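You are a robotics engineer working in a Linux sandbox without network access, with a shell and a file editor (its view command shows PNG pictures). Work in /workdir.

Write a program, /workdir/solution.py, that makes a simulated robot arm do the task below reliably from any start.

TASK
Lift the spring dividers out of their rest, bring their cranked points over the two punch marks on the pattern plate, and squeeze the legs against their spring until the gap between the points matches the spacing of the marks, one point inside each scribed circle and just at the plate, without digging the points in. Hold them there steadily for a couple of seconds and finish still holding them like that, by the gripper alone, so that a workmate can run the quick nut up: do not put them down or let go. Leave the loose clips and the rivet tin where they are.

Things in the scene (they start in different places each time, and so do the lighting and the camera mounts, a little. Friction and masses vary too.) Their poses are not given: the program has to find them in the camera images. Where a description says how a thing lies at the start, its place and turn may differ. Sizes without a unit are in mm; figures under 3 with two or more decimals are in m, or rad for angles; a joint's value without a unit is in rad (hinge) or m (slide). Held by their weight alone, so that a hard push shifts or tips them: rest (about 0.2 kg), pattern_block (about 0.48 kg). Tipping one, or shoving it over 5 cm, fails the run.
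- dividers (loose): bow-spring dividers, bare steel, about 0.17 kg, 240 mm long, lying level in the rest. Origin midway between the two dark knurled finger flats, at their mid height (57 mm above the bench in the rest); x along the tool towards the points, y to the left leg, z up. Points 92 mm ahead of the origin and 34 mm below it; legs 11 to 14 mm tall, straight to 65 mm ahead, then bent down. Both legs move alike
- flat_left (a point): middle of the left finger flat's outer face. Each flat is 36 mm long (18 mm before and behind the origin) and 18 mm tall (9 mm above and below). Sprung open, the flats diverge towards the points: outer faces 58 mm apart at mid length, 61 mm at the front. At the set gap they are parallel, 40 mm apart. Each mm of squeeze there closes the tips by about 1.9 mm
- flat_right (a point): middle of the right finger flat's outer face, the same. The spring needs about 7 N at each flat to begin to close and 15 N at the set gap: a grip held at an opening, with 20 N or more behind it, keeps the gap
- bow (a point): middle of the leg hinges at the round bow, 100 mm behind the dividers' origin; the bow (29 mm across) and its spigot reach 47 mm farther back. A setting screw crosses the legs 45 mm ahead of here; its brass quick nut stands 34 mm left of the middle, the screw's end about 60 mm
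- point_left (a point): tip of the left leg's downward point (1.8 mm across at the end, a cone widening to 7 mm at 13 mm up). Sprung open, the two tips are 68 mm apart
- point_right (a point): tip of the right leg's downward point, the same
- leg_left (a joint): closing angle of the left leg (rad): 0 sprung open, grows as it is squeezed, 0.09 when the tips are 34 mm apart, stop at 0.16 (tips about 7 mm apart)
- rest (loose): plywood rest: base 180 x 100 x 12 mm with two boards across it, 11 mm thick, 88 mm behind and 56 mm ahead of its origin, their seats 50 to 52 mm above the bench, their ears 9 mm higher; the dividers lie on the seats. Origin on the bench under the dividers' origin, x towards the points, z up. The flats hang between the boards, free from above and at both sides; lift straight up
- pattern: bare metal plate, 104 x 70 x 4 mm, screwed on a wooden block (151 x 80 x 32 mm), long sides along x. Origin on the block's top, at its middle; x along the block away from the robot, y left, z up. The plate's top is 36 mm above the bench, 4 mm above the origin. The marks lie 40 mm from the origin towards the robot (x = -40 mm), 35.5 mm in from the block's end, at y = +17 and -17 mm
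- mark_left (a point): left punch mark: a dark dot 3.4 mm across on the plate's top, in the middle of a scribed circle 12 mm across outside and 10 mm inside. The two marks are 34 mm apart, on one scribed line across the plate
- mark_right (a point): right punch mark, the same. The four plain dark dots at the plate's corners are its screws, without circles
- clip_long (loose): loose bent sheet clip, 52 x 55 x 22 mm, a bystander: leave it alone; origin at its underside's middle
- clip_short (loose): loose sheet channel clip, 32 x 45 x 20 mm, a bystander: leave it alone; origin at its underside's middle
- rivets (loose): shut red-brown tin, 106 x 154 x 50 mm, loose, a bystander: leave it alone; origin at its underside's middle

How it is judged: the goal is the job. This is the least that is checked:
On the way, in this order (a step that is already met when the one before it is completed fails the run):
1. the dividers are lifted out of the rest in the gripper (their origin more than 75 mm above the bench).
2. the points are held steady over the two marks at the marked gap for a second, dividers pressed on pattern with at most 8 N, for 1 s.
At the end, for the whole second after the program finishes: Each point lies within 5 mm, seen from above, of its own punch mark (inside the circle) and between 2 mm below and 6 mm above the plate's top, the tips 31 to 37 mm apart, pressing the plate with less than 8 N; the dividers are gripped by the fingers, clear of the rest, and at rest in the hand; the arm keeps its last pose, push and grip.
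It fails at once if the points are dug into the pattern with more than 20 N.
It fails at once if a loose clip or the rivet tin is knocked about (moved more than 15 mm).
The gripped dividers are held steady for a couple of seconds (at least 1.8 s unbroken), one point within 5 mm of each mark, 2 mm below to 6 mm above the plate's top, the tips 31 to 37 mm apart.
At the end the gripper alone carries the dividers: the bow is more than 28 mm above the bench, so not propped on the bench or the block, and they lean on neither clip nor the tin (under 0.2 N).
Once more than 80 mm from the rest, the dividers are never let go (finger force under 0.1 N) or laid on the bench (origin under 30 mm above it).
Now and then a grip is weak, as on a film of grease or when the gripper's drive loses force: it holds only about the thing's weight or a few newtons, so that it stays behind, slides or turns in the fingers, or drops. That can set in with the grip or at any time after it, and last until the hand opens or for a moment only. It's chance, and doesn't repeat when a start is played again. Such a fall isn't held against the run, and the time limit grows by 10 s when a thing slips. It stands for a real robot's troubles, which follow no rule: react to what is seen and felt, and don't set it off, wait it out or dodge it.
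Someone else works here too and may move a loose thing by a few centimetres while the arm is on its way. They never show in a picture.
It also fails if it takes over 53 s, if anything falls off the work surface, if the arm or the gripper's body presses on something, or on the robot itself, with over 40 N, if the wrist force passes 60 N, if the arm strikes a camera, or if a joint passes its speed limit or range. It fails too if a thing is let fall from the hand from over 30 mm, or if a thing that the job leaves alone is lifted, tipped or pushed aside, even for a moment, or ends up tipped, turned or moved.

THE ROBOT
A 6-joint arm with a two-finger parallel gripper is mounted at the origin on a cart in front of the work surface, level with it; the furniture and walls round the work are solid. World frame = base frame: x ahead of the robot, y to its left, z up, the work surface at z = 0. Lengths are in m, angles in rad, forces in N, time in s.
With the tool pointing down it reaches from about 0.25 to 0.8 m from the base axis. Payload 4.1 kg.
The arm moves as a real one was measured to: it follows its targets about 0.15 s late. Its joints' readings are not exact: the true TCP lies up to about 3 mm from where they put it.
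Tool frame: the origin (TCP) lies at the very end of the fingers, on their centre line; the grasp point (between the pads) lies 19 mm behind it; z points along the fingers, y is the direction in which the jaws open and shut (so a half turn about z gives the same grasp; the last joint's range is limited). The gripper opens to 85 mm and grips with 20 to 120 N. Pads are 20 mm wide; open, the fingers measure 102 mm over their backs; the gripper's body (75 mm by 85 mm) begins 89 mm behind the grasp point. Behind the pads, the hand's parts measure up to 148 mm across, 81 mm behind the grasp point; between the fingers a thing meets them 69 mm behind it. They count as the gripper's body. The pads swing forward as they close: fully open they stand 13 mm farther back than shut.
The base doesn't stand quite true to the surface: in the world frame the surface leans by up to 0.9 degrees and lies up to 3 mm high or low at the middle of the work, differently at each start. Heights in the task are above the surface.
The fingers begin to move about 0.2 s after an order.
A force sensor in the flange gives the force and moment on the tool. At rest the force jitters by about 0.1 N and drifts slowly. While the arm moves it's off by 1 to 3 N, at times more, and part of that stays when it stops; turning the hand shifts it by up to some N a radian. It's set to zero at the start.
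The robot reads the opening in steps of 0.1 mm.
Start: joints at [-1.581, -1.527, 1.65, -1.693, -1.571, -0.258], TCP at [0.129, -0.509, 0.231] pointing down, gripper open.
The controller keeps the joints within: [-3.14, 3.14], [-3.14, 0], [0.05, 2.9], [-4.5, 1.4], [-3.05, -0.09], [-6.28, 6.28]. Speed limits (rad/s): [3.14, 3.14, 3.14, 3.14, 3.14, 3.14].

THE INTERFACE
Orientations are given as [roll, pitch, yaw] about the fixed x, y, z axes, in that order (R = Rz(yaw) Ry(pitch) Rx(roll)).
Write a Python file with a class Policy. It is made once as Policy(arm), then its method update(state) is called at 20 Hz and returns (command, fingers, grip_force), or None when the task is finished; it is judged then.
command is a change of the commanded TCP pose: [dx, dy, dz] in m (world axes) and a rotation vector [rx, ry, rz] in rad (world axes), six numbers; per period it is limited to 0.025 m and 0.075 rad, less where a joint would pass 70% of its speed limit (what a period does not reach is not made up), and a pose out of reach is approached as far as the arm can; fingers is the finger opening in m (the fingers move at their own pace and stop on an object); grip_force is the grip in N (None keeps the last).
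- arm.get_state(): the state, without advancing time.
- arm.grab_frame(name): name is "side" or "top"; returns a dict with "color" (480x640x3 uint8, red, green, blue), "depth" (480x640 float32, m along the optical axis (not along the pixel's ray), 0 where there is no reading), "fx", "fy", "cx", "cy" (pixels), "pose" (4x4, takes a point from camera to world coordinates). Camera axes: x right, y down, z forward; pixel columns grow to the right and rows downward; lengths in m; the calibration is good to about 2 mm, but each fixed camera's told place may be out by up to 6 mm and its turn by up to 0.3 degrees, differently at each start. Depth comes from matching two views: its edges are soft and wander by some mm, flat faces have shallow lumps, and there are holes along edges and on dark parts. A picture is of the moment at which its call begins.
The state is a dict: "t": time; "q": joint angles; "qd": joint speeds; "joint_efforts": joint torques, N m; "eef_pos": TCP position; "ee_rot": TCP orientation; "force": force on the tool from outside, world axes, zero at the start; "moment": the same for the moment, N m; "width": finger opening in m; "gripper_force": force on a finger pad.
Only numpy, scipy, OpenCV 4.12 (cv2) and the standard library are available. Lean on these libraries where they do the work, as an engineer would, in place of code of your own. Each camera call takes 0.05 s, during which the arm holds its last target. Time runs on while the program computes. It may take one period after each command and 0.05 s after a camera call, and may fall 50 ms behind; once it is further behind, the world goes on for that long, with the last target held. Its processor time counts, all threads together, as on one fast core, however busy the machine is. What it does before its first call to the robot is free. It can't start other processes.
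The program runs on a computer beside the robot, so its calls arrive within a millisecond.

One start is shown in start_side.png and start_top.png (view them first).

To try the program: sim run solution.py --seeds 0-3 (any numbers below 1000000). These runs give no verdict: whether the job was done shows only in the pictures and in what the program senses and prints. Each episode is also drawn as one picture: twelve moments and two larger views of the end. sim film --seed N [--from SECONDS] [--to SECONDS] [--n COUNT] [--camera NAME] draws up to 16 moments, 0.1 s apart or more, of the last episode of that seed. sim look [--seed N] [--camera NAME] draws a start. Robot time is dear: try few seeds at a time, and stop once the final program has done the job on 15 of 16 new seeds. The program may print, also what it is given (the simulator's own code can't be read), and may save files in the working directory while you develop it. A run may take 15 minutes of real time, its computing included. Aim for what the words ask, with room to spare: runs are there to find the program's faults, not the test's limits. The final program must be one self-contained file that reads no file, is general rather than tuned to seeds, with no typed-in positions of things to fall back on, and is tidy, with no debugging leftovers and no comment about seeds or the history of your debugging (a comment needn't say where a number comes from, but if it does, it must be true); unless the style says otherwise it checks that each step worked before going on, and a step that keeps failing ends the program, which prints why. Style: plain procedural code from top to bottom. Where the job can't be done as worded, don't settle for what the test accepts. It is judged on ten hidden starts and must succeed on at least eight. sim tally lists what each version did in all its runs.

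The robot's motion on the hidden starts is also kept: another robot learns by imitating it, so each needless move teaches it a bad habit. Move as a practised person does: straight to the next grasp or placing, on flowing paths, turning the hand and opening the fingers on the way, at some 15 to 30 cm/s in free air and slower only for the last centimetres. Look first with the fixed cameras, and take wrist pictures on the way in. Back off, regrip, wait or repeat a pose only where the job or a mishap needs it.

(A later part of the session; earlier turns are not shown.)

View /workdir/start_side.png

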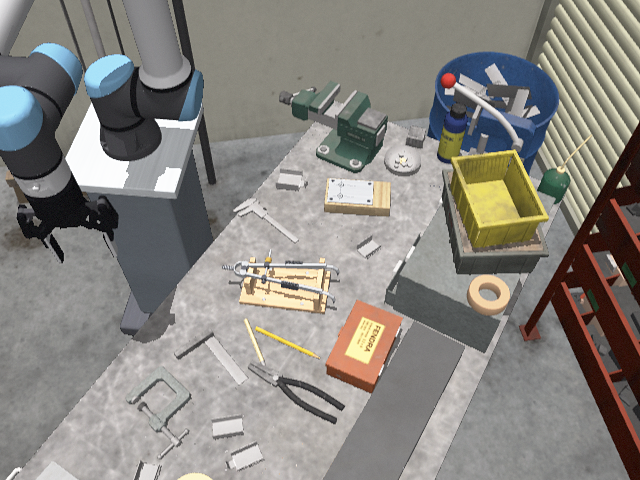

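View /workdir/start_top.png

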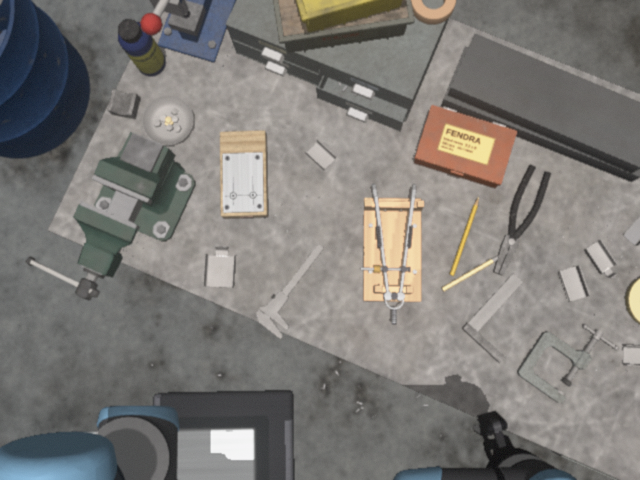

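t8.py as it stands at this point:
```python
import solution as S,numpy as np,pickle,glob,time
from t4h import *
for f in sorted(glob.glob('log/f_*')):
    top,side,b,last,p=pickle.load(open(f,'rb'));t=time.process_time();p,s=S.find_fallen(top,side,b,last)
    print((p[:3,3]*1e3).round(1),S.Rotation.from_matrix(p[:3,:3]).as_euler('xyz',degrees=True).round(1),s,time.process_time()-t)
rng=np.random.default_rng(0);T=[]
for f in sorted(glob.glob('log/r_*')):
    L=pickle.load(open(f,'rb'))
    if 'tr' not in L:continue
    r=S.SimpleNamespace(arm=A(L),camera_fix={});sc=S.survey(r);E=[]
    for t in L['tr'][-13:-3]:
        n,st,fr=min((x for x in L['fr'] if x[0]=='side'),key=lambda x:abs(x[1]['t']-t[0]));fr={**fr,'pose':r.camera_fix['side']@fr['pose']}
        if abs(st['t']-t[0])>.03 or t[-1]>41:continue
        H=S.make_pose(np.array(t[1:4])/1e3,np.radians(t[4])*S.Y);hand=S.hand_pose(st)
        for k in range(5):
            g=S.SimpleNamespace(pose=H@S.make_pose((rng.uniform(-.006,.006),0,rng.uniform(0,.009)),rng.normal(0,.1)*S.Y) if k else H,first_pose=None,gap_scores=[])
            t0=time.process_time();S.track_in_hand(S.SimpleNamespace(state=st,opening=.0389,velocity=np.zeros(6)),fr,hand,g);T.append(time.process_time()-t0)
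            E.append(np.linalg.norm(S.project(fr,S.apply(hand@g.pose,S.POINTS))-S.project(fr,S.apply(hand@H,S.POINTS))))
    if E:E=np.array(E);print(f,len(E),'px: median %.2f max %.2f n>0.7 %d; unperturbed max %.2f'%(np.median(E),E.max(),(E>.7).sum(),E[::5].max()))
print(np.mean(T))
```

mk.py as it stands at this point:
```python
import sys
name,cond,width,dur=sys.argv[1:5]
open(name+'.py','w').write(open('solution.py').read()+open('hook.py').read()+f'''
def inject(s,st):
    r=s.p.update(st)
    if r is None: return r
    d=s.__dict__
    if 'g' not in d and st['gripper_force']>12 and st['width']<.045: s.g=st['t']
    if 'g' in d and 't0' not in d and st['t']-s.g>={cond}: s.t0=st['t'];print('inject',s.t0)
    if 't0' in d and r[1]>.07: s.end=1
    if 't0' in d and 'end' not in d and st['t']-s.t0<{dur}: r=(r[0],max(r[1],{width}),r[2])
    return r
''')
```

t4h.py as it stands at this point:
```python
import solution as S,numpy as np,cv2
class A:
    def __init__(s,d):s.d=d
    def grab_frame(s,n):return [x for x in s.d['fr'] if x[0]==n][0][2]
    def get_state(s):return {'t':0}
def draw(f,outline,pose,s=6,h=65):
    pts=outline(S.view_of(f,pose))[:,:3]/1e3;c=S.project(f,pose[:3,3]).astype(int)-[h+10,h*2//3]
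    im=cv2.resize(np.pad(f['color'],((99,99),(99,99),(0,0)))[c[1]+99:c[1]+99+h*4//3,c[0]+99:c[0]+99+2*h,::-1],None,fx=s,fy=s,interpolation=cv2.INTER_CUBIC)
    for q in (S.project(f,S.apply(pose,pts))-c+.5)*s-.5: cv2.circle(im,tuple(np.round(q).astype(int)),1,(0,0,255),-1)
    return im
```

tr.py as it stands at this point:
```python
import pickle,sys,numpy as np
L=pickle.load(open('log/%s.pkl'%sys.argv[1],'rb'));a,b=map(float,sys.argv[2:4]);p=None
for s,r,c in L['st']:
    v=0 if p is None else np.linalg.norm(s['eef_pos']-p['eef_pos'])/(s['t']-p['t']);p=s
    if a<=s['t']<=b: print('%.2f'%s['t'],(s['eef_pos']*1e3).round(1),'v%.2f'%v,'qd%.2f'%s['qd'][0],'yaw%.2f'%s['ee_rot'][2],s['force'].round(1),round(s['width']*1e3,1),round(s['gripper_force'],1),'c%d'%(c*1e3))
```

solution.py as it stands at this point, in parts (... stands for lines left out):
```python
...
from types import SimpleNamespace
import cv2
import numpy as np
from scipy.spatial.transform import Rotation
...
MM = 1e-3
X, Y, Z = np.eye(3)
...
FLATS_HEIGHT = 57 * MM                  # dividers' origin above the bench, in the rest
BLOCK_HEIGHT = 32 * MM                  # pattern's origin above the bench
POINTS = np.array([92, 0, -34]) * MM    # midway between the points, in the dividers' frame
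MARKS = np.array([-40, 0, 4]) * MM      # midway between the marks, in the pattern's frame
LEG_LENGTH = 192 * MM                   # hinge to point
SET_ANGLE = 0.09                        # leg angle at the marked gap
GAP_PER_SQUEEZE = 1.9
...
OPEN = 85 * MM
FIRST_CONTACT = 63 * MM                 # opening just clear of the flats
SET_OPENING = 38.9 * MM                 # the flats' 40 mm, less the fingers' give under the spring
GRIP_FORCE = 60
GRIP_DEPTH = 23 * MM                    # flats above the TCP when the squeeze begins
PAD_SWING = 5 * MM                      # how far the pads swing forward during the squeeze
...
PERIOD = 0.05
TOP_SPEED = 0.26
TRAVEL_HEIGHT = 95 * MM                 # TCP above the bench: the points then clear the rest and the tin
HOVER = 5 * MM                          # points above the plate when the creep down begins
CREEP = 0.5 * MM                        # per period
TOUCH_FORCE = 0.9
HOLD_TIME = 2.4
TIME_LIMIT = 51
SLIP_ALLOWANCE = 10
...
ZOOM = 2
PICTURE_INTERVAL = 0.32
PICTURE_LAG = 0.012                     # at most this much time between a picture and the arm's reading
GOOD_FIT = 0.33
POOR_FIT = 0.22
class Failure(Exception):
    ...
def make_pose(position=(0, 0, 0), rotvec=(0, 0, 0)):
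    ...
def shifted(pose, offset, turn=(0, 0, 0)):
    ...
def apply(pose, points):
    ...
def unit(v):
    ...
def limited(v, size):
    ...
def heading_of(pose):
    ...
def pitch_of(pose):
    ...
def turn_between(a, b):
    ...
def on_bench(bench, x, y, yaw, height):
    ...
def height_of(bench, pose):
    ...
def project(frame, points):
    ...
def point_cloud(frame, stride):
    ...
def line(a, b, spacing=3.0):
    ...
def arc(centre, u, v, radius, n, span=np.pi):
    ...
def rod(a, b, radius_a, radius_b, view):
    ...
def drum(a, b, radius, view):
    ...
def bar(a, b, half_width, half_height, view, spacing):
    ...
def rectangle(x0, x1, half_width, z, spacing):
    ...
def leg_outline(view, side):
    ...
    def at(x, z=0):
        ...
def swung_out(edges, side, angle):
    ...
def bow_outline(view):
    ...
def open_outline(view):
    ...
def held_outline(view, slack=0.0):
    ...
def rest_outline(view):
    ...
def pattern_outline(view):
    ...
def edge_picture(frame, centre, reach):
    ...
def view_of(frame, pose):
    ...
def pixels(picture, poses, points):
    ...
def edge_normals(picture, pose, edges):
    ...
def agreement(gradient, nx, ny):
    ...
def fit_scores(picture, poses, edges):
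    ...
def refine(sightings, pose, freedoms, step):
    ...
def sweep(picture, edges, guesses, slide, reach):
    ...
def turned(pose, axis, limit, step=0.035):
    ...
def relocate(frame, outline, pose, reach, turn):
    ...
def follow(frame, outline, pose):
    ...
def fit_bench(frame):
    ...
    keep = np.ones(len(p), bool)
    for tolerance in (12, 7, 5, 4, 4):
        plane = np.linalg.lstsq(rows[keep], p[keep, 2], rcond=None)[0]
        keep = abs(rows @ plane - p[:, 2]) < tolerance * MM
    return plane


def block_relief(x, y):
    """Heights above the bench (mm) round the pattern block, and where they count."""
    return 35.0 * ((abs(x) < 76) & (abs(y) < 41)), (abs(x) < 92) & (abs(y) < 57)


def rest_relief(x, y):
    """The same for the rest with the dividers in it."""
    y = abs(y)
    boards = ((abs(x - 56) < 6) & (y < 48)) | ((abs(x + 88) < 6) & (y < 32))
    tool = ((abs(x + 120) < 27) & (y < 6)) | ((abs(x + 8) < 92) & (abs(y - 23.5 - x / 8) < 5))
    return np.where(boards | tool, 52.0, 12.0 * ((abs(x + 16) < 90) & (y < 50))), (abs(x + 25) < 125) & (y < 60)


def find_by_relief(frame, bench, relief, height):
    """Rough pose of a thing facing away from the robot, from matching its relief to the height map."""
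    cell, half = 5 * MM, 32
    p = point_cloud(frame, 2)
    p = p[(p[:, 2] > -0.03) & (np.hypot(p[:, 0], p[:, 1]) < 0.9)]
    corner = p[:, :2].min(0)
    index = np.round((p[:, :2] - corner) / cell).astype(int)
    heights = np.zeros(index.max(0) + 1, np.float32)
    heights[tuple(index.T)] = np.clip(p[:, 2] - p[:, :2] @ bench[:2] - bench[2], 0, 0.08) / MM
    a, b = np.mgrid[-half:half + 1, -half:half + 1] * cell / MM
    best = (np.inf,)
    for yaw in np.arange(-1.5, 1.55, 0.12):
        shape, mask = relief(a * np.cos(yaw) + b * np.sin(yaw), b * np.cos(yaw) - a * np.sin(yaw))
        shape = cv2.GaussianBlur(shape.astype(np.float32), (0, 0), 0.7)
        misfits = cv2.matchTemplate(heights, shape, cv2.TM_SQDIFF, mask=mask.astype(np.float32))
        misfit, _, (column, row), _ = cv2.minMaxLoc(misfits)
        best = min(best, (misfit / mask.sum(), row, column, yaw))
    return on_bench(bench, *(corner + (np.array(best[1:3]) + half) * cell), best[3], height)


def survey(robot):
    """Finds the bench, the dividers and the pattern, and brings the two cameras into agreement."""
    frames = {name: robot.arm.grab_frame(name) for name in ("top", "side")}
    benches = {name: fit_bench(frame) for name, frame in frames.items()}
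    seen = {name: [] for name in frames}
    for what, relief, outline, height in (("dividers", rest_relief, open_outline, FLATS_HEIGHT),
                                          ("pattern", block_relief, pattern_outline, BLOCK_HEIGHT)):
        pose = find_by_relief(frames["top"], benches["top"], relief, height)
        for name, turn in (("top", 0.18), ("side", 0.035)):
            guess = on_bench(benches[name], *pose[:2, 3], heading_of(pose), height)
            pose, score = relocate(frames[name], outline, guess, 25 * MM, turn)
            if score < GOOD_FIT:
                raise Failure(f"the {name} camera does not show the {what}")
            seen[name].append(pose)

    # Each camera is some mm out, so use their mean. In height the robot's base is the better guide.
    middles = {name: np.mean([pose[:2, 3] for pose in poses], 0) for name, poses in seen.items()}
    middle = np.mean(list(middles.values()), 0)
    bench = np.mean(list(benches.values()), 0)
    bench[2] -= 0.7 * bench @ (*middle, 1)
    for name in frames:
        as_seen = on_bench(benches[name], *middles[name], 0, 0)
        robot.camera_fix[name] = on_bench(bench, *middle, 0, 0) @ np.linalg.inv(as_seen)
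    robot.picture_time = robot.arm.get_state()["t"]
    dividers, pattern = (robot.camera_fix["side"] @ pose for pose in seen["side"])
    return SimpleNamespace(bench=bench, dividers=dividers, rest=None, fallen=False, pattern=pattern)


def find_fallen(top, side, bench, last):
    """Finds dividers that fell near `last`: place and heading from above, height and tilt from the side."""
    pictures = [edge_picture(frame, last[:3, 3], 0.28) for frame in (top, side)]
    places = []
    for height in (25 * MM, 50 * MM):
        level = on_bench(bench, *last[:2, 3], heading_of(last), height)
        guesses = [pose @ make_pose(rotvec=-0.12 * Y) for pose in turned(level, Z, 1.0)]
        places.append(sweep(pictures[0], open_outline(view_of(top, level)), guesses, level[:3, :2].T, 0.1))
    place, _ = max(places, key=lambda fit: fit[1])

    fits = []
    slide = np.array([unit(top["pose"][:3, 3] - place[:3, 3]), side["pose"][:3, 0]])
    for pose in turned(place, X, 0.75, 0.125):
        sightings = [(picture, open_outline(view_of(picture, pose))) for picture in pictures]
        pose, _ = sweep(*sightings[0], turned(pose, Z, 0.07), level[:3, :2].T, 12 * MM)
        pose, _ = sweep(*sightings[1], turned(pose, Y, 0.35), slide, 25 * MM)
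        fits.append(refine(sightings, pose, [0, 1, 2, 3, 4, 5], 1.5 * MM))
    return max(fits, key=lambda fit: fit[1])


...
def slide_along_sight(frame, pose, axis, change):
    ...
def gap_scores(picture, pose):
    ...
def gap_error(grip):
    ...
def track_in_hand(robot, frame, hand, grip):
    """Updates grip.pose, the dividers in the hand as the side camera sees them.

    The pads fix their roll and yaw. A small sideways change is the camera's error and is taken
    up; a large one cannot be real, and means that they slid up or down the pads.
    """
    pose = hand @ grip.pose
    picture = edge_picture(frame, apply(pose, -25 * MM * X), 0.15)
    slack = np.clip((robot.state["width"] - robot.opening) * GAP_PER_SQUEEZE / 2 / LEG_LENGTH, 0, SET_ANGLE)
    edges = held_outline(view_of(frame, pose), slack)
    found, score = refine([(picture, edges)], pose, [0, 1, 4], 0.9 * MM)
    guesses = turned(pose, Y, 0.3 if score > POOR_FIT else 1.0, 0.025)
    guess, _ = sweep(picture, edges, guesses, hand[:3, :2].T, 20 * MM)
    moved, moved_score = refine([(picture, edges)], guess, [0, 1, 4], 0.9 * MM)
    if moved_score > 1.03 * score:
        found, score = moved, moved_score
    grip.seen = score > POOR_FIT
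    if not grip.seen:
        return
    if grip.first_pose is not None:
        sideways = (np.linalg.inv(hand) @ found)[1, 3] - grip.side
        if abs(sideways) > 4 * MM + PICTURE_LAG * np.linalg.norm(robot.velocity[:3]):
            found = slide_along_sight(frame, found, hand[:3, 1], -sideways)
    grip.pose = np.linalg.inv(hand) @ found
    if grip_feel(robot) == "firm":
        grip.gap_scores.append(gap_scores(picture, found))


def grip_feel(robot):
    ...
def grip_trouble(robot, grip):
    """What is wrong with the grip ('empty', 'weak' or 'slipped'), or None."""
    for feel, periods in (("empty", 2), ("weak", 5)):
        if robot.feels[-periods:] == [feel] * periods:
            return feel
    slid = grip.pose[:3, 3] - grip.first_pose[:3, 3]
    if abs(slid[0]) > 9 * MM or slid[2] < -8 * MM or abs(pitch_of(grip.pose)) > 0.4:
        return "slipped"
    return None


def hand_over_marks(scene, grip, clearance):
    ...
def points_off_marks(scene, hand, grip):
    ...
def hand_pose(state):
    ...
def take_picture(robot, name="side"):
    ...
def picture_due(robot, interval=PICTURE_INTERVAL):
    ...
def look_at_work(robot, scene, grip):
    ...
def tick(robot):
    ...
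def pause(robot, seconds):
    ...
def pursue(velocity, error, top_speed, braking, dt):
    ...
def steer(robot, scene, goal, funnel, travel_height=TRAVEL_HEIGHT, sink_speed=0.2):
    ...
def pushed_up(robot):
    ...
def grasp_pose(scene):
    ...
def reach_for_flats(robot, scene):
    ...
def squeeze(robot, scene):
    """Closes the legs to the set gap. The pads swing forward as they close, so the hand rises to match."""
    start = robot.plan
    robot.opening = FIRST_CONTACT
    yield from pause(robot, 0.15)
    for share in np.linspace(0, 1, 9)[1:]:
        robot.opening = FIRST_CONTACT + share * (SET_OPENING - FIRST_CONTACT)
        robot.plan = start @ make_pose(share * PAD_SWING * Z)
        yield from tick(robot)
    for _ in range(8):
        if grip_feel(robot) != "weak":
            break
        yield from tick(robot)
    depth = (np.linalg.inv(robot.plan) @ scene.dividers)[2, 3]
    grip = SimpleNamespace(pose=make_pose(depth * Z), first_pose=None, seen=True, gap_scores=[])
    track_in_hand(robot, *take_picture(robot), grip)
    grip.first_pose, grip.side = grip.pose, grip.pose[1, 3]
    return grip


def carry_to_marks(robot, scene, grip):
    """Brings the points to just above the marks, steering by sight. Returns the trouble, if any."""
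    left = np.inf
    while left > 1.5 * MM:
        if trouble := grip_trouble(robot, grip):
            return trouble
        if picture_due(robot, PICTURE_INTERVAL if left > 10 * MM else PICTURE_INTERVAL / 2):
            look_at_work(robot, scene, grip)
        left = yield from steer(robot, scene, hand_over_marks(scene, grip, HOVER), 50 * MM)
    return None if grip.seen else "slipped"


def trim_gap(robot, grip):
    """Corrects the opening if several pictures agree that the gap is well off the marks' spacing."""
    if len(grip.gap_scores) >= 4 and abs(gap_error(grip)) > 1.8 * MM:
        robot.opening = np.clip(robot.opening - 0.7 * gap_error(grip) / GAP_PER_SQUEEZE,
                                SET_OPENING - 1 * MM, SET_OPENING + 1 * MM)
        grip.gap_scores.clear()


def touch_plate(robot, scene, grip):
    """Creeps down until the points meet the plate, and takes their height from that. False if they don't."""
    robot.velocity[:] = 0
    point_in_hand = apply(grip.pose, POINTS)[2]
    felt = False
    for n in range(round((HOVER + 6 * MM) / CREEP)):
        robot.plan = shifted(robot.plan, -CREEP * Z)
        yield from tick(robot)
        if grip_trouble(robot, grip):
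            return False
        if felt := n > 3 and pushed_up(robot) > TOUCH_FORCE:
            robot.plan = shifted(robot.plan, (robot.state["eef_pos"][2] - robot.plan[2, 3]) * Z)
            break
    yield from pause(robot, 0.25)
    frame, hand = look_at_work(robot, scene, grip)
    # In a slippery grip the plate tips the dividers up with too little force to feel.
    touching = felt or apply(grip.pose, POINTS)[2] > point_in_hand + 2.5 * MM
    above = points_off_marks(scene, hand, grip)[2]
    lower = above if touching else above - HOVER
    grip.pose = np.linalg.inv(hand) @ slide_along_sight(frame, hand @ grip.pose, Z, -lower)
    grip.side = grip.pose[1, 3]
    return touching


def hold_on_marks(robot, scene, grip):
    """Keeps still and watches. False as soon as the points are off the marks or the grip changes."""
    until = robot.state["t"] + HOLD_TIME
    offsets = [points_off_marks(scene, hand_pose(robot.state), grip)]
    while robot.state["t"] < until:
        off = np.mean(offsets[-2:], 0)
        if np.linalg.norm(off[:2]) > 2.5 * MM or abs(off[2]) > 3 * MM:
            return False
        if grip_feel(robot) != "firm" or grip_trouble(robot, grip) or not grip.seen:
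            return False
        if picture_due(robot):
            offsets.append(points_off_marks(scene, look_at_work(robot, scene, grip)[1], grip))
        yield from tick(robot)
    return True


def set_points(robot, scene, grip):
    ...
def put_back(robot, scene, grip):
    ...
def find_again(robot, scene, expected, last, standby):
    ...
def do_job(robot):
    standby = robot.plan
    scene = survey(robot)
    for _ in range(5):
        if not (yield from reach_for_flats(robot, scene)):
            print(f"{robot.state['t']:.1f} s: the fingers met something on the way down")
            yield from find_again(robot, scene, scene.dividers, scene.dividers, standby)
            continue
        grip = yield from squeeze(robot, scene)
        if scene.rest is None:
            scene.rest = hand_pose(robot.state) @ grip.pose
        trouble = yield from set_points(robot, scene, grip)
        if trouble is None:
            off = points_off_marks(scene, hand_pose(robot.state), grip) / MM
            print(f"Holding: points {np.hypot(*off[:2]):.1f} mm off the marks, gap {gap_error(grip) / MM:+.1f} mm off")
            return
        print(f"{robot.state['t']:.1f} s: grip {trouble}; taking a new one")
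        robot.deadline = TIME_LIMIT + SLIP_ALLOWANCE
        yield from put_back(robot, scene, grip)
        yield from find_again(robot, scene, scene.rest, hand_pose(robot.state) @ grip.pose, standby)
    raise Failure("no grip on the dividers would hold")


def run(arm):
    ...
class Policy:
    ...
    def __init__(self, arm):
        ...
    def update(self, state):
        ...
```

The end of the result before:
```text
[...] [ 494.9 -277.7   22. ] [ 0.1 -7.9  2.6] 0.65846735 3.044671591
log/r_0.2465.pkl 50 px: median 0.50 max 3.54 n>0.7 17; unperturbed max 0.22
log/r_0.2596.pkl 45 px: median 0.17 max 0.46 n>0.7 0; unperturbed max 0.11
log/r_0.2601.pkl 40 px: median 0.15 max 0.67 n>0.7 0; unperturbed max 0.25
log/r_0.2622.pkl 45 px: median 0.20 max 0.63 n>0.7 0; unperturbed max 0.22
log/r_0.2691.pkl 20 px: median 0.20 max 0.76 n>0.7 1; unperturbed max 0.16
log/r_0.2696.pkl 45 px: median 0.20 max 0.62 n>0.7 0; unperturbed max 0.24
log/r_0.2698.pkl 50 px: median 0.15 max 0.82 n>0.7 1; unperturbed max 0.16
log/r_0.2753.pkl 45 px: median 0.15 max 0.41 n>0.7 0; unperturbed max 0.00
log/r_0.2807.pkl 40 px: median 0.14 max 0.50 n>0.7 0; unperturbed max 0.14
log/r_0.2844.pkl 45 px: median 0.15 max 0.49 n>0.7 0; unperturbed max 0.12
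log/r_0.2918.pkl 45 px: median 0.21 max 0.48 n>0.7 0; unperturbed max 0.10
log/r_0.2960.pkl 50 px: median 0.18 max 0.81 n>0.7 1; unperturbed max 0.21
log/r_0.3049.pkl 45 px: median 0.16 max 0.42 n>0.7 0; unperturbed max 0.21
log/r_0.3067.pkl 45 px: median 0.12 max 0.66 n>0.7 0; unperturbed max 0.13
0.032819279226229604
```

```bash
cd /workdir; python3 - <<'E'
s=open('/workdir/solution.py').read()
def rep(a,b):
    global s
    assert s.count(a)==1,a
    s=s.replace(a,b)
rep('''    fits = []
    slide =''','''    tilts = []
    slide =''')
rep('''        pose, _ = sweep(*sightings[0], turned(pose, Z, 0.07), level[:3, :2].T, 12 * MM)
        pose, _ = sweep(*sightings[1], turned(pose, Y, 0.35), slide, 25 * MM)
        fits.append(refine(sightings, pose, [0, 1, 2, 3, 4, 5], 1.5 * MM))
''','''        pose, from_top = sweep(*sightings[0], turned(pose, Z, 0.07), level[:3, :2].T, 12 * MM)
        pose, from_side = sweep(*sightings[1], turned(pose, Y, 0.35), slide, 25 * MM)
        tilts.append((from_top + from_side, sightings, pose))
    tilts.sort(key=lambda tilt: -tilt[0])
    fits = [refine(sightings, pose, [0, 1, 2, 3, 4, 5], 1.5 * MM) for _, sightings, pose in tilts[:3]]
''')
rep('''    slid = grip.pose[:3, 3] - grip.first_pose[:3, 3]
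    if abs(slid[0]) > 9 * MM or slid[2] < -8 * MM or abs(pitch_of(grip.pose)) > 0.4:
        return "slipped"
''','''    along, _, depth = grip.pose[:3, 3]
    if abs(along) > 15 * MM or depth < 10 * MM or abs(pitch_of(grip.pose)) > 0.4:
        return "off the flats"
''')
rep('''"""What is wrong with the grip ('empty', 'weak' or 'slipped'), or None."""''','''"""What is wrong with the grip, or None."""''')
rep('else "slipped"','else "not as it should look"')
rep("    if grip.first_pose is not None:","    if grip.side is not None:")
rep("first_pose=None, seen=True,","side=None, seen=True, touched=False,")
rep("    grip.first_pose, grip.side = grip.pose, grip.pose[1, 3]\n","    grip.side = grip.pose[1, 3]\n")
a=s.index("def touch_plate");b=s.index("def hold_on_marks")
s=s[:a]+'''def touch_plate(robot, scene, grip):
    """Creeps down until the points meet the plate, and takes their height from that. False if they don't."""
    robot.velocity[:] = 0
    points_in_hand = apply(grip.pose, POINTS)[2]
    overtravel = (2 if grip.slippery else 6) * MM
    felt = False
    for n in range(round((HOVER + overtravel) / CREEP)):
        robot.plan = shifted(robot.plan, -CREEP * Z)
        yield from tick(robot)
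        if grip_trouble(robot, grip):
            return False
        if felt := n > 3 and pushed_up(robot) > TOUCH_FORCE:
            robot.plan = shifted(robot.plan, (robot.state["eef_pos"][2] - robot.plan[2, 3]) * Z)
            break
    yield from pause(robot, 0.25)
    frame, hand = look_at_work(robot, scene, grip)

    # In a slippery grip the plate tips the dividers up with too little force to feel.
    tipped_up = apply(grip.pose, POINTS)[2] - points_in_hand > 0.4 * overtravel
    grip.slippery = tipped_up and not felt
    true_height = 0 if felt or tipped_up else HOVER
    change = true_height - points_off_marks(scene, hand, grip)[2]
    grip.pose = np.linalg.inv(hand) @ slide_along_sight(frame, hand @ grip.pose, Z, change)
    grip.side = grip.pose[1, 3]
    return felt or tipped_up


'''+s[b:]
rep("touched=False","slippery=False")
rep('''s: grip {trouble}; taking''','''s: the grip is {trouble}; taking''')
open('/workdir/solution.py','w').write(s)
E
awk 'length>120{print FILENAME": "FNR}' solution.py
cat > t9.py <<'E'
import numpy as np,pickle,glob,cv2
src=open('solution.py').read().replace("        best = min(best, (misfit","        ALL.append(misfits/mask.sum());best = min(best, (misfit")
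G={'ALL':[]};exec(src,G);o=[]
for f in sorted(glob.glob('log/r_*')):
    fr=pickle.load(open(f,'rb'))['fr'][0][2];b=G['fit_bench'](fr);r=[]
    for rel in('rest_relief','block_relief'):
        G['ALL'].clear();G['find_by_relief'](fr,b,G[rel],.05);m=np.min(G['ALL'],0);i,j=np.unravel_index(m.argmin(),m.shape);a=m.min();m[max(i-8,0):i+9,max(j-8,0):j+9]=1e9;r+=[a,m.min()]
    o.append(r)
print(np.min(o,0),np.max(o,0))
E
python3 t9.py; OMP_NUM_THREADS=1 python3 t8.py | head -4
python3 mk.py i_weak 3.2 0.0585 99; python3 mk.py i_drop2 0.35 0.066 0.25; python3 mk.py i_mom 0.6 0.0602 0.2
sim run i_weak.py --seeds 19-20 |grep -v drawn;sim run i_drop2.py --seeds 17-18|grep -v drawn; sim run i_mom.py --seeds 21|grep -v drawn
```

```text
solution.py: 446
[ 81.69444589 184.82076134  25.38500307 221.01148187] [126.80291961 232.92720496  63.23272683 255.69632747]
[ 431.6 -245.8   22.1] [  2.2  -7.  -24.4] 0.6039336 2.5355464469999998
[ 443.2 -297.    31.5] [-27.3 -10.7 -19.6] 0.51872927 2.3186989039999997
[ 453.4 -307.    31.5] [-26.9  -9.  -13.6] 0.5422314 2.432970535
[ 494.9 -277.7   22. ] [ 0.1 -7.9  2.6] 0.65846735 1.792892460000001
seed 19: ran (16.87 s, 0.22 s of it while the program computed)
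  peaks (forces smoothed over 0.04 s; joint_speed as a share of its limit): {'wrist_N': 3.99, 'joint_speed': 0.27}
  printed:
    slide [0. 0. 1.] -1.6
    inject 6.3167
    6.6 s: the points are not steady on the marks; setting them again
    6.8 s: the points are not steady on the marks; setting them again
    6.8 s: the grip is weak; taking a new one
    slide [0. 0. 1.] -4.3
    12.2 s: the points are not steady on the marks; setting them again
    slide [0. 0. 1.] 0.5
    Holding: points 0.1 mm off the marks, gap -0.8 mm off
    minscore 0.3 inhand [(15.22, -2.3, 6.1, 14.2, -1.7, 0.35, True, 39.7)]
    r_0.2625
seed 20: ran (18.95 s, 0.2 s of it while the program computed)
  peaks (forces smoothed over 0.04 s; joint_speed as a share of its limit): {'wrist_N': 6.14, 'joint_speed': 0.27}; upsets: ['pattern_block was moved 26 mm at 1.8 s']
  printed:
    slide [0. 0. 1.] 0.7
    inject 6.35
    6.6 s: the points are not steady on the marks; setting them again
    6.8 s: the points are not steady on the marks; setting them again
    6.8 s: the grip is weak; taking a new one
    slide [0. 0. 1.] 9.6
    13.6 s: the points are not steady on the marks; setting them again
    slide [0. 0. 1.] -1.5
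    Holding: points 1.8 mm off the marks, gap -0.6 mm off
    minscore 0.34 inhand [(17.3, -0.3, -8.2, 25.9, -3.1, 0.34, True, 39.2)]
    r_0.2869
2 run
seed 17: ran (40.43 s, 6.67 s of it while the program computed)
  peaks (forces smoothed over 0.04 s; joint_speed as a share of its limit): {'wrist_N': 23.2, 'joint_speed': 0.38}
  printed:
    inject 3.4417
    slide [-0.  1.  0.] 11.2
    3.9 s: the grip is weak; taking a new one
    fallen [ 453.3 -306.7   31.3] [-26.9  -9.2 -13.6] 0.54734635
    11.6 s: the grip is off the flats; taking a new one
    fallen [ 454.8 -312.3   30.8] [-25.7 -10.   -9.8] 0.54817504
    19.4 s: the grip is off the flats; taking a new one
    fallen [ 456.4 -316.9   30.6] [-25.9  -9.6  -7. ] 0.55519027
    26.7 s: the grip is off the flats; taking a new one
    fallen [ 458.8 -321.6   30.6] [-25.8  -9.5  -4.6] 0.55662775
    34.5 s: the grip is off the flats; taking a new one
    fallen [ 460.9 -325.8   30.8] [-25.3  -9.5  -2.2] 0.5576063
    Stopped: no grip on the dividers would hold
    minscore 0.33 inhand [(34.47, 1.2, -10.3, 7.2, -2.9, 0.39, True, 39.8)]
    r_0.2854
seed 18: ran (40.69 s, 7.09 s of it while the program computed)
  peaks (forces smoothed over 0.04 s; joint_speed as a share of its limit): {'wrist_N': 39.4, 'joint_speed': 0.47}; upsets: ['pattern_block was moved 35 mm at 3.9 s']
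  printed:
    inject 3.4
    3.9 s: the grip is weak; taking a new one
    fallen [ 443.5 -296.7   32.2] [-27.8 -10.5 -19.8] 0.5252669
    11.7 s: the grip is off the flats; taking a new one
    fallen [ 446.4 -296.4   33.5] [-28.9 -10.7 -18.7] 0.53867865
    19.6 s: the grip is off the flats; taking a new one
    fallen [ 448.6 -295.6   33.7] [-28.6 -10.3 -19.5] 0.53970826
    27.5 s: the grip is off the flats; taking a new one
    fallen [ 449.9 -295.4   33. ] [-28.7 -10.3 -18.5] 0.5419225
    35.0 s: the grip is off the flats; taking a new one
    fallen [ 451.9 -294.8   32.5] [-28.5 -10.  -16.6] 0.5353377
    Stopped: no grip on the dividers would hold
    minscore 0.36 inhand [(35.02, -0.9, 2.5, 7.3, -0.8, 0.37, True, 40.1)]
    r_0.2465
2 run
seed 21: ran (20.17 s, 1.43 s of it while the program computed)
  peaks (forces smoothed over 0.04 s; joint_speed as a share of its limit): {'wrist_N': 50.23, 'joint_speed': 0.28}
  printed:
    inject 3.7833
    4.2 s: the grip is weak; taking a new one
    slide [ 0.3  1.  -0. ] 24.5
    fallen [ 441.1 -199.9   26. ] [ -0.8  -4.5 -15.7] 0.57849467
    11.3 s: the fingers met something on the way down
    12.3 s: the fingers met something on the way down
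    slide [0. 0. 1.] -0.3
    Holding: points 0.9 mm off the marks, gap +0.7 mm off
    minscore 0.23 inhand [(18.52, -1.2, 2.2, 17.2, -1.5, 0.38, True, 39.2)]
    r_0.3104
1 run
Traceback (most recent call last):
  File "/workdir/t8.py", line 17, in <module>
    t0=time.process_time();S.track_in_hand(S.SimpleNamespace(state=st,opening=.0389,velocity=np.zeros(6)),fr,hand,g);T.append(time.process_time()-t0)
                           ~~~~~~~~~~~~~~~^^^^^^^^^^^^^^^^^^^^^^^^^^^^^^^^^^^^^^^^^^^^^^^^^^^^^^^^^^^^^^^^^^^^^^^^^^
  File "/workdir/solution.py", line 475, in track_in_hand
    if grip.side is not None:
       ^^^^^^^^^
AttributeError: 'types.SimpleNamespace' object has no attribute 'side'
```

```bash
cd /workdir; python3 -c "
import pickle
for n in('2869','2625'):
  for t in pickle.load(open('log/r_0.%s.pkl'%n,'rb'))['tr'][8:26]:print(t)
  print()"; python3 tr.py r_0.3104 10.8 14 | awk 'NR%2'; python3 tr.py r_0.2869 8 11.5| awk 'NR%2'
cat > strip.py <<'E'
import pickle,sys
from t4h import *
rows=[]
for a in sys.argv[1:]:
    n,t0,t1=a.split(':');L=pickle.load(open('log/%s.pkl'%n,'rb'));fs=[x for x in L['fr'] if x[0]=='side' and float(t0)<=x[1]['t']<=float(t1)]
    fs=[fs[i] for i in np.linspace(0,len(fs)-1,4).astype(int)];r=[]
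    for _,s,f in fs:
        c=S.project(f,np.r_[s['eef_pos'][:2],.05]).astype(int);im=cv2.resize(f['color'][c[1]-50:c[1]+50,c[0]-70:c[0]+55,::-1],None,fx=4,fy=4,interpolation=cv2.INTER_CUBIC);cv2.putText(im,'%.2f'%s['t'],(5,25),0,.8,(0,0,255),2);r.append(im)
    rows.append(np.hstack(r))
cv2.imwrite('a.png',np.vstack(rows))
E
python3 strip.py r_0.2869:7.2:9 r_0.2869:9:11.5 r_0.2625:7.5:10.2 r_0.3104:10:14
```

View /workdir/a.png

```text
(6.6, 0.7, -8.3, 18.6, 0.9, 0.46, True, 45.2)
(6.95, 1.1, -6.5, 18.6, 0.4, 0.45, True, 58.6)
(7.3, 1.6, -6.5, 18.6, 0.7, 0.49, True, 58.6)
(7.65, 1.1, -6.5, 18.6, 0.7, 0.53, True, 58.6)
(8.0, 0.7, -6.5, 18.7, 0.5, 0.53, True, 58.6)
(8.35, 0.7, -6.0, 18.7, 1.1, 0.51, True, 58.6)
(10.5, -2.4, -2.8, 18.0, 3.1, 0.38, True, 39.4)
(10.85, -0.9, -6.6, 18.0, 7.4, 0.38, True, 39.2)
(11.2, -1.3, -6.6, 18.0, 6.7, 0.37, True, 39.2)
(11.55, -1.6, -2.7, 18.0, 1.7, 0.36, True, 39.2)
(11.9, -1.6, -2.1, 18.0, 1.7, 0.37, True, 39.2)
(12.1, -1.6, -2.1, 18.0, 1.5, 0.38, True, 39.2)
(13.55, -1.6, -2.1, 18.0, 0.8, 0.39, True, 39.2)
(13.75, 1.3, -9.8, 27.5, 1.8, 0.37, True, 39.2)
(15.2, 0.1, -9.5, 27.4, -2.9, 0.34, True, 39.2)
(15.55, -0.3, -8.2, 25.9, -3.1, 0.35, True, 39.2)
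(15.9, -0.3, -8.6, 25.9, -2.9, 0.35, True, 39.2)
(16.25, -0.3, -8.2, 25.9, -3.1, 0.34, True, 39.2)

(6.57, -1.7, 5.9, 16.4, -1.7, 0.32, True, 45.2)
(6.92, -3.1, 7.0, 16.3, -1.7, 0.38, True, 58.6)
(7.27, -2.2, 8.4, 16.4, -1.4, 0.41, True, 58.6)
(7.62, -1.3, 9.3, 16.4, -2.3, 0.38, True, 58.6)
(7.97, -2.7, 8.9, 16.3, -2.4, 0.43, True, 58.6)
(8.32, -2.7, 7.5, 16.3, -2.3, 0.43, True, 58.6)
(10.07, -2.0, 3.7, 18.0, -1.8, 0.33, True, 39.4)
(10.42, -1.1, 1.6, 18.0, -2.5, 0.36, True, 39.2)
(10.77, -0.7, 1.2, 18.0, -1.0, 0.3, True, 39.2)
(11.12, -0.3, 1.7, 18.0, -0.3, 0.34, True, 39.2)
(11.37, -1.6, 3.5, 18.0, -1.3, 0.36, True, 39.2)
(12.22, -1.1, 3.2, 18.0, -1.8, 0.34, True, 39.7)
(13.12, -1.1, 6.5, 13.7, -1.5, 0.34, True, 39.7)
(13.47, -2.3, 6.1, 14.2, -1.7, 0.35, True, 39.7)
(13.82, -1.9, 6.1, 14.2, -1.5, 0.35, True, 39.7)
(14.17, -2.3, 6.1, 14.2, -1.5, 0.36, True, 39.7)
(14.52, -2.6, 6.1, 14.2, -1.7, 0.34, True, 39.7)
(14.87, -2.3, 6.1, 14.2, -1.7, 0.36, True, 39.7)

10.82 [ 439.4 -199.3   36.3] v0.09 qd0.01 yaw-0.27 [-1.2  0.3  0.1] 85.0 0.0 c4
10.93 [ 440.3 -199.5   30.7] v0.05 qd0.01 yaw-0.27 [-1.1  0.8  0.1] 85.0 0.0 c3
11.03 [ 440.7 -199.6   27. ] v0.04 qd0.00 yaw-0.27 [-1.3  0.9  0.4] 85.0 0.0 c88
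11.18 [ 441.1 -199.8   22.7] v0.03 qd0.00 yaw-0.27 [-0.5  0.3  0.4] 85.0 0.0 c3
11.28 [ 441.3 -199.8   19.6] v0.03 qd0.00 yaw-0.27 [-4.   2.  13.9] 85.0 7.1 c3
11.38 [ 442.4 -200.5   18. ] v0.02 qd-0.00 yaw-0.27 [-7.6  2.  34.7] 85.0 18.1 c1
11.47 [ 440.8 -199.6   26.4] v0.12 qd-0.00 yaw-0.27 [-1.4  0.8 -0.5] 85.0 0.0 c2
11.57 [ 440.8 -199.7   35.1] v0.06 qd-0.00 yaw-0.27 [-1.1  1.   0.5] 85.0 0.0 c1
11.68 [ 440.6 -199.5   37.7] v0.02 qd-0.00 yaw-0.27 [-0.6  0.5 -0.4] 85.0 0.0 c2
11.78 [ 440.4 -199.4   38.3] v0.00 qd0.00 yaw-0.27 [-0.8  0.8 -0.3] 85.0 0.0 c1
11.88 [ 440.4 -199.4   38.5] v0.00 qd-0.00 yaw-0.27 [-0.9  0.5 -0.1] 85.0 0.0 c0
12.03 [ 440.4 -199.4   38.5] v0.00 qd0.00 yaw-0.27 [-1.2  0.7  0.3] 85.0 0.0 c3
12.12 [ 440.6 -199.5   32.9] v0.08 qd0.00 yaw-0.27 [-1.5  0.   1.1] 85.0 0.0 c2
12.22 [ 440.8 -199.5   22.5] v0.10 qd0.00 yaw-0.27 [-1.1  0.7  0.2] 85.0 0.0 c4
12.32 [ 443.2 -201.    16.3] v0.06 qd-0.00 yaw-0.27 [-13.6   1.9  63. ] 85.0 32.6 c2
12.43 [ 440.9 -199.6   22.8] v0.11 qd-0.00 yaw-0.27 [-0.5  0.4 -0.6] 85.0 0.0 c1
12.53 [ 440.5 -199.4   33.4] v0.08 qd-0.00 yaw-0.27 [-1.1  0.3  0.6] 85.0 0.0 c1
12.62 [ 440.2 -199.2   36.8] v0.02 qd-0.00 yaw-0.27 [-1.5  0.3 -0.1] 85.0 0.0 c1
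12.72 [ 440.  -199.1   37.7] v0.01 qd-0.00 yaw-0.27 [-1.1  0.8 -0.2] 85.0 0.0 c1
12.82 [ 440. -199.   38.] v0.00 qd-0.00 yaw-0.27 [-1.   0.9 -0.1] 85.0 0.0 c2
12.97 [ 439.9 -199.    37.9] v0.00 qd0.00 yaw-0.27 [-1.2  0.7  0.5] 85.0 0.0 c3
13.07 [ 440.5 -199.3   32.3] v0.08 qd0.00 yaw-0.27 [-0.4  0.4  0.9] 85.0 0.0 c2
13.18 [ 440.9 -199.5   22.1] v0.10 qd0.00 yaw-0.27 [-1.2  1.   0.1] 85.0 0.0 c4
13.32 [ 441.7 -199.9   10.8] v0.07 qd0.00 yaw-0.27 [-1.5  1.3  1.1] 85.0 0.6 c1
13.43 [ 442.1 -200.2    6.6] v0.04 qd-0.00 yaw-0.27 [-1.9  1.   0.8] 85.0 0.5 c1
13.53 [ 442.4 -200.4    4.4] v0.02 qd0.00 yaw-0.27 [-1.7  0.6  0.9] 85.0 0.5 c2
13.62 [ 442.5 -200.5    4.2] v0.00 qd-0.00 yaw-0.27 [-0.4  0.4  0.3] 71.7 0.0 c1
13.72 [ 442.5 -200.5    5. ] v0.01 qd0.01 yaw-0.27 [0.2 2.1 0. ] 60.1 0.5 c1
13.82 [ 442.5 -200.6    6.3] v0.01 qd-0.00 yaw-0.27 [-0.3  0.2 -0.7] 54.2 8.5 c1
13.93 [ 442.4 -200.5    7.5] v0.01 qd-0.00 yaw-0.27 [-0.4  0.1 -0.8] 48.3 10.8 c1
8.00 [ 455.7 -349.2   99.8] v0.24 qd-0.16 yaw-0.08 [-4.7 -3.7 -1.2] 58.6 6.8 c71
8.15 [ 462.8 -374.3   99.5] v0.15 qd-0.09 yaw-0.08 [-3.4 -2.9 -1.4] 58.6 6.8 c2
8.25 [ 467.  -388.2   97.7] v0.14 qd-0.07 yaw-0.08 [-3.6 -4.9 -0.3] 58.6 6.8 c1
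8.35 [ 469.4 -396.4   89.3] v0.13 qd-0.03 yaw-0.08 [-4.  -4.5  0.6] 58.6 6.8 c74
8.50 [ 471.  -401.5   70.1] v0.13 qd-0.03 yaw-0.08 [-3.7 -4.4  0. ] 58.6 6.8 c3
8.60 [ 471.2 -402.8   56.1] v0.13 qd-0.02 yaw-0.08 [-4.3 -4.2 -2.1] 58.6 6.8 c2
8.70 [ 471.3 -403.3   47.5] v0.07 qd-0.01 yaw-0.08 [-4.1 -4.5 -2.2] 58.6 6.8 c1
8.80 [ 471.5 -403.7   43.7] v0.03 qd-0.00 yaw-0.08 [-5.5 -1.7  5.3] 58.6 5.7 c1
8.90 [ 471.6 -403.8   42.4] v0.01 qd-0.00 yaw-0.08 [-5.4 -2.3  6.3] 58.6 5.9 c1
9.00 [ 471.5 -403.7   41.7] v0.01 qd-0.00 yaw-0.08 [-3.8 -4.6  0.4] 71.9 0.0 c1
9.10 [ 471.5 -403.7   41.5] v0.00 qd-0.00 yaw-0.08 [-3.7 -4.6  0.4] 84.6 0.0 c1
9.20 [ 471.5 -403.7   41.5] v0.00 qd-0.00 yaw-0.08 [-3.5 -4.7  0.5] 85.0 0.0 c1
9.30 [ 471.5 -403.7   41.4] v0.00 qd-0.00 yaw-0.08 [-3.6 -4.2  0.6] 85.0 0.0 c41
9.45 [ 471.3 -404.2   42.6] v0.03 qd0.00 yaw-0.08 [-4.2 -3.4 -0.9] 85.0 0.0 c2
9.55 [ 471.6 -407.5   47.2] v0.05 qd0.00 yaw-0.09 [-3.2 -4.6  0.9] 85.0 0.0 c1
9.65 [ 471.7 -409.5   46.6] v0.03 qd-0.00 yaw-0.09 [-4.4 -4.3  0.4] 85.0 0.0 c69
9.80 [ 471.4 -410.5   40.7] v0.04 qd-0.00 yaw-0.10 [-4.1 -4.1  1. ] 85.0 0.0 c1
9.90 [ 471.3 -410.7   37.5] v0.03 qd-0.00 yaw-0.10 [-3.9 -4.3  0.6] 85.0 0.0 c1
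10.00 [ 471.2 -410.8   36.4] v0.01 qd-0.00 yaw-0.10 [-3.7 -4.1  0.6] 79.0 0.0 c1
10.10 [ 471.3 -410.7   36.9] v0.01 qd0.00 yaw-0.10 [-3.5 -3.9  0.3] 64.3 0.1 c1
10.20 [ 471.5 -410.9   38.1] v0.01 qd-0.00 yaw-0.10 [-3.2 -3.8  0.5] 57.2 8.2 c2
10.30 [ 471.5 -410.9   39.3] v0.01 qd-0.00 yaw-0.10 [-3.4 -4.6 -0.3] 51.4 10.8 c0
10.40 [ 471.4 -410.8   40.2] v0.01 qd-0.00 yaw-0.10 [-3.9 -4.  -0.6] 45.3 13.6 c1
10.50 [ 471.4 -410.8   40.7] v0.00 qd-0.00 yaw-0.10 [-3.6 -4.1  0.3] 39.4 16.6 c59
10.65 [ 471.1 -410.5   42.3] v0.03 qd-0.00 yaw-0.10 [-4.  -3.9 -3.6] 39.2 16.4 c3
10.75 [ 471.1 -410.6   52. ] v0.11 qd-0.00 yaw-0.10 [-3.6 -4.4 -2.1] 39.2 16.4 c3
10.85 [ 471.1 -409.8   65.5] v0.14 qd-0.02 yaw-0.10 [-4.  -4.6 -1.4] 39.2 16.4 c91
11.00 [ 468.6 -400.2   80.7] v0.13 qd-0.02 yaw-0.10 [-1.9 -7.7 -2.2] 39.2 16.4 c1
11.10 [ 463.2 -380.1   87.8] v0.23 qd0.05 yaw-0.10 [-4.8 -5.9 -1.9] 39.2 16.4 c1
11.20 [ 456.9 -356.2   91.3] v0.25 qd0.13 yaw-0.10 [-3.9 -4.3 -0.1] 39.2 16.4 c87
11.35 [ 448.2 -323.1   93. ] v0.22 qd0.22 yaw-0.10 [-3.9 -6.2 -1.4] 39.2 16.4 c2
11.45 [ 441.3 -295.7   93.2] v0.29 qd0.27 yaw-0.10 [-3.  -4.8 -2. ] 39.2 16.4 c1
```

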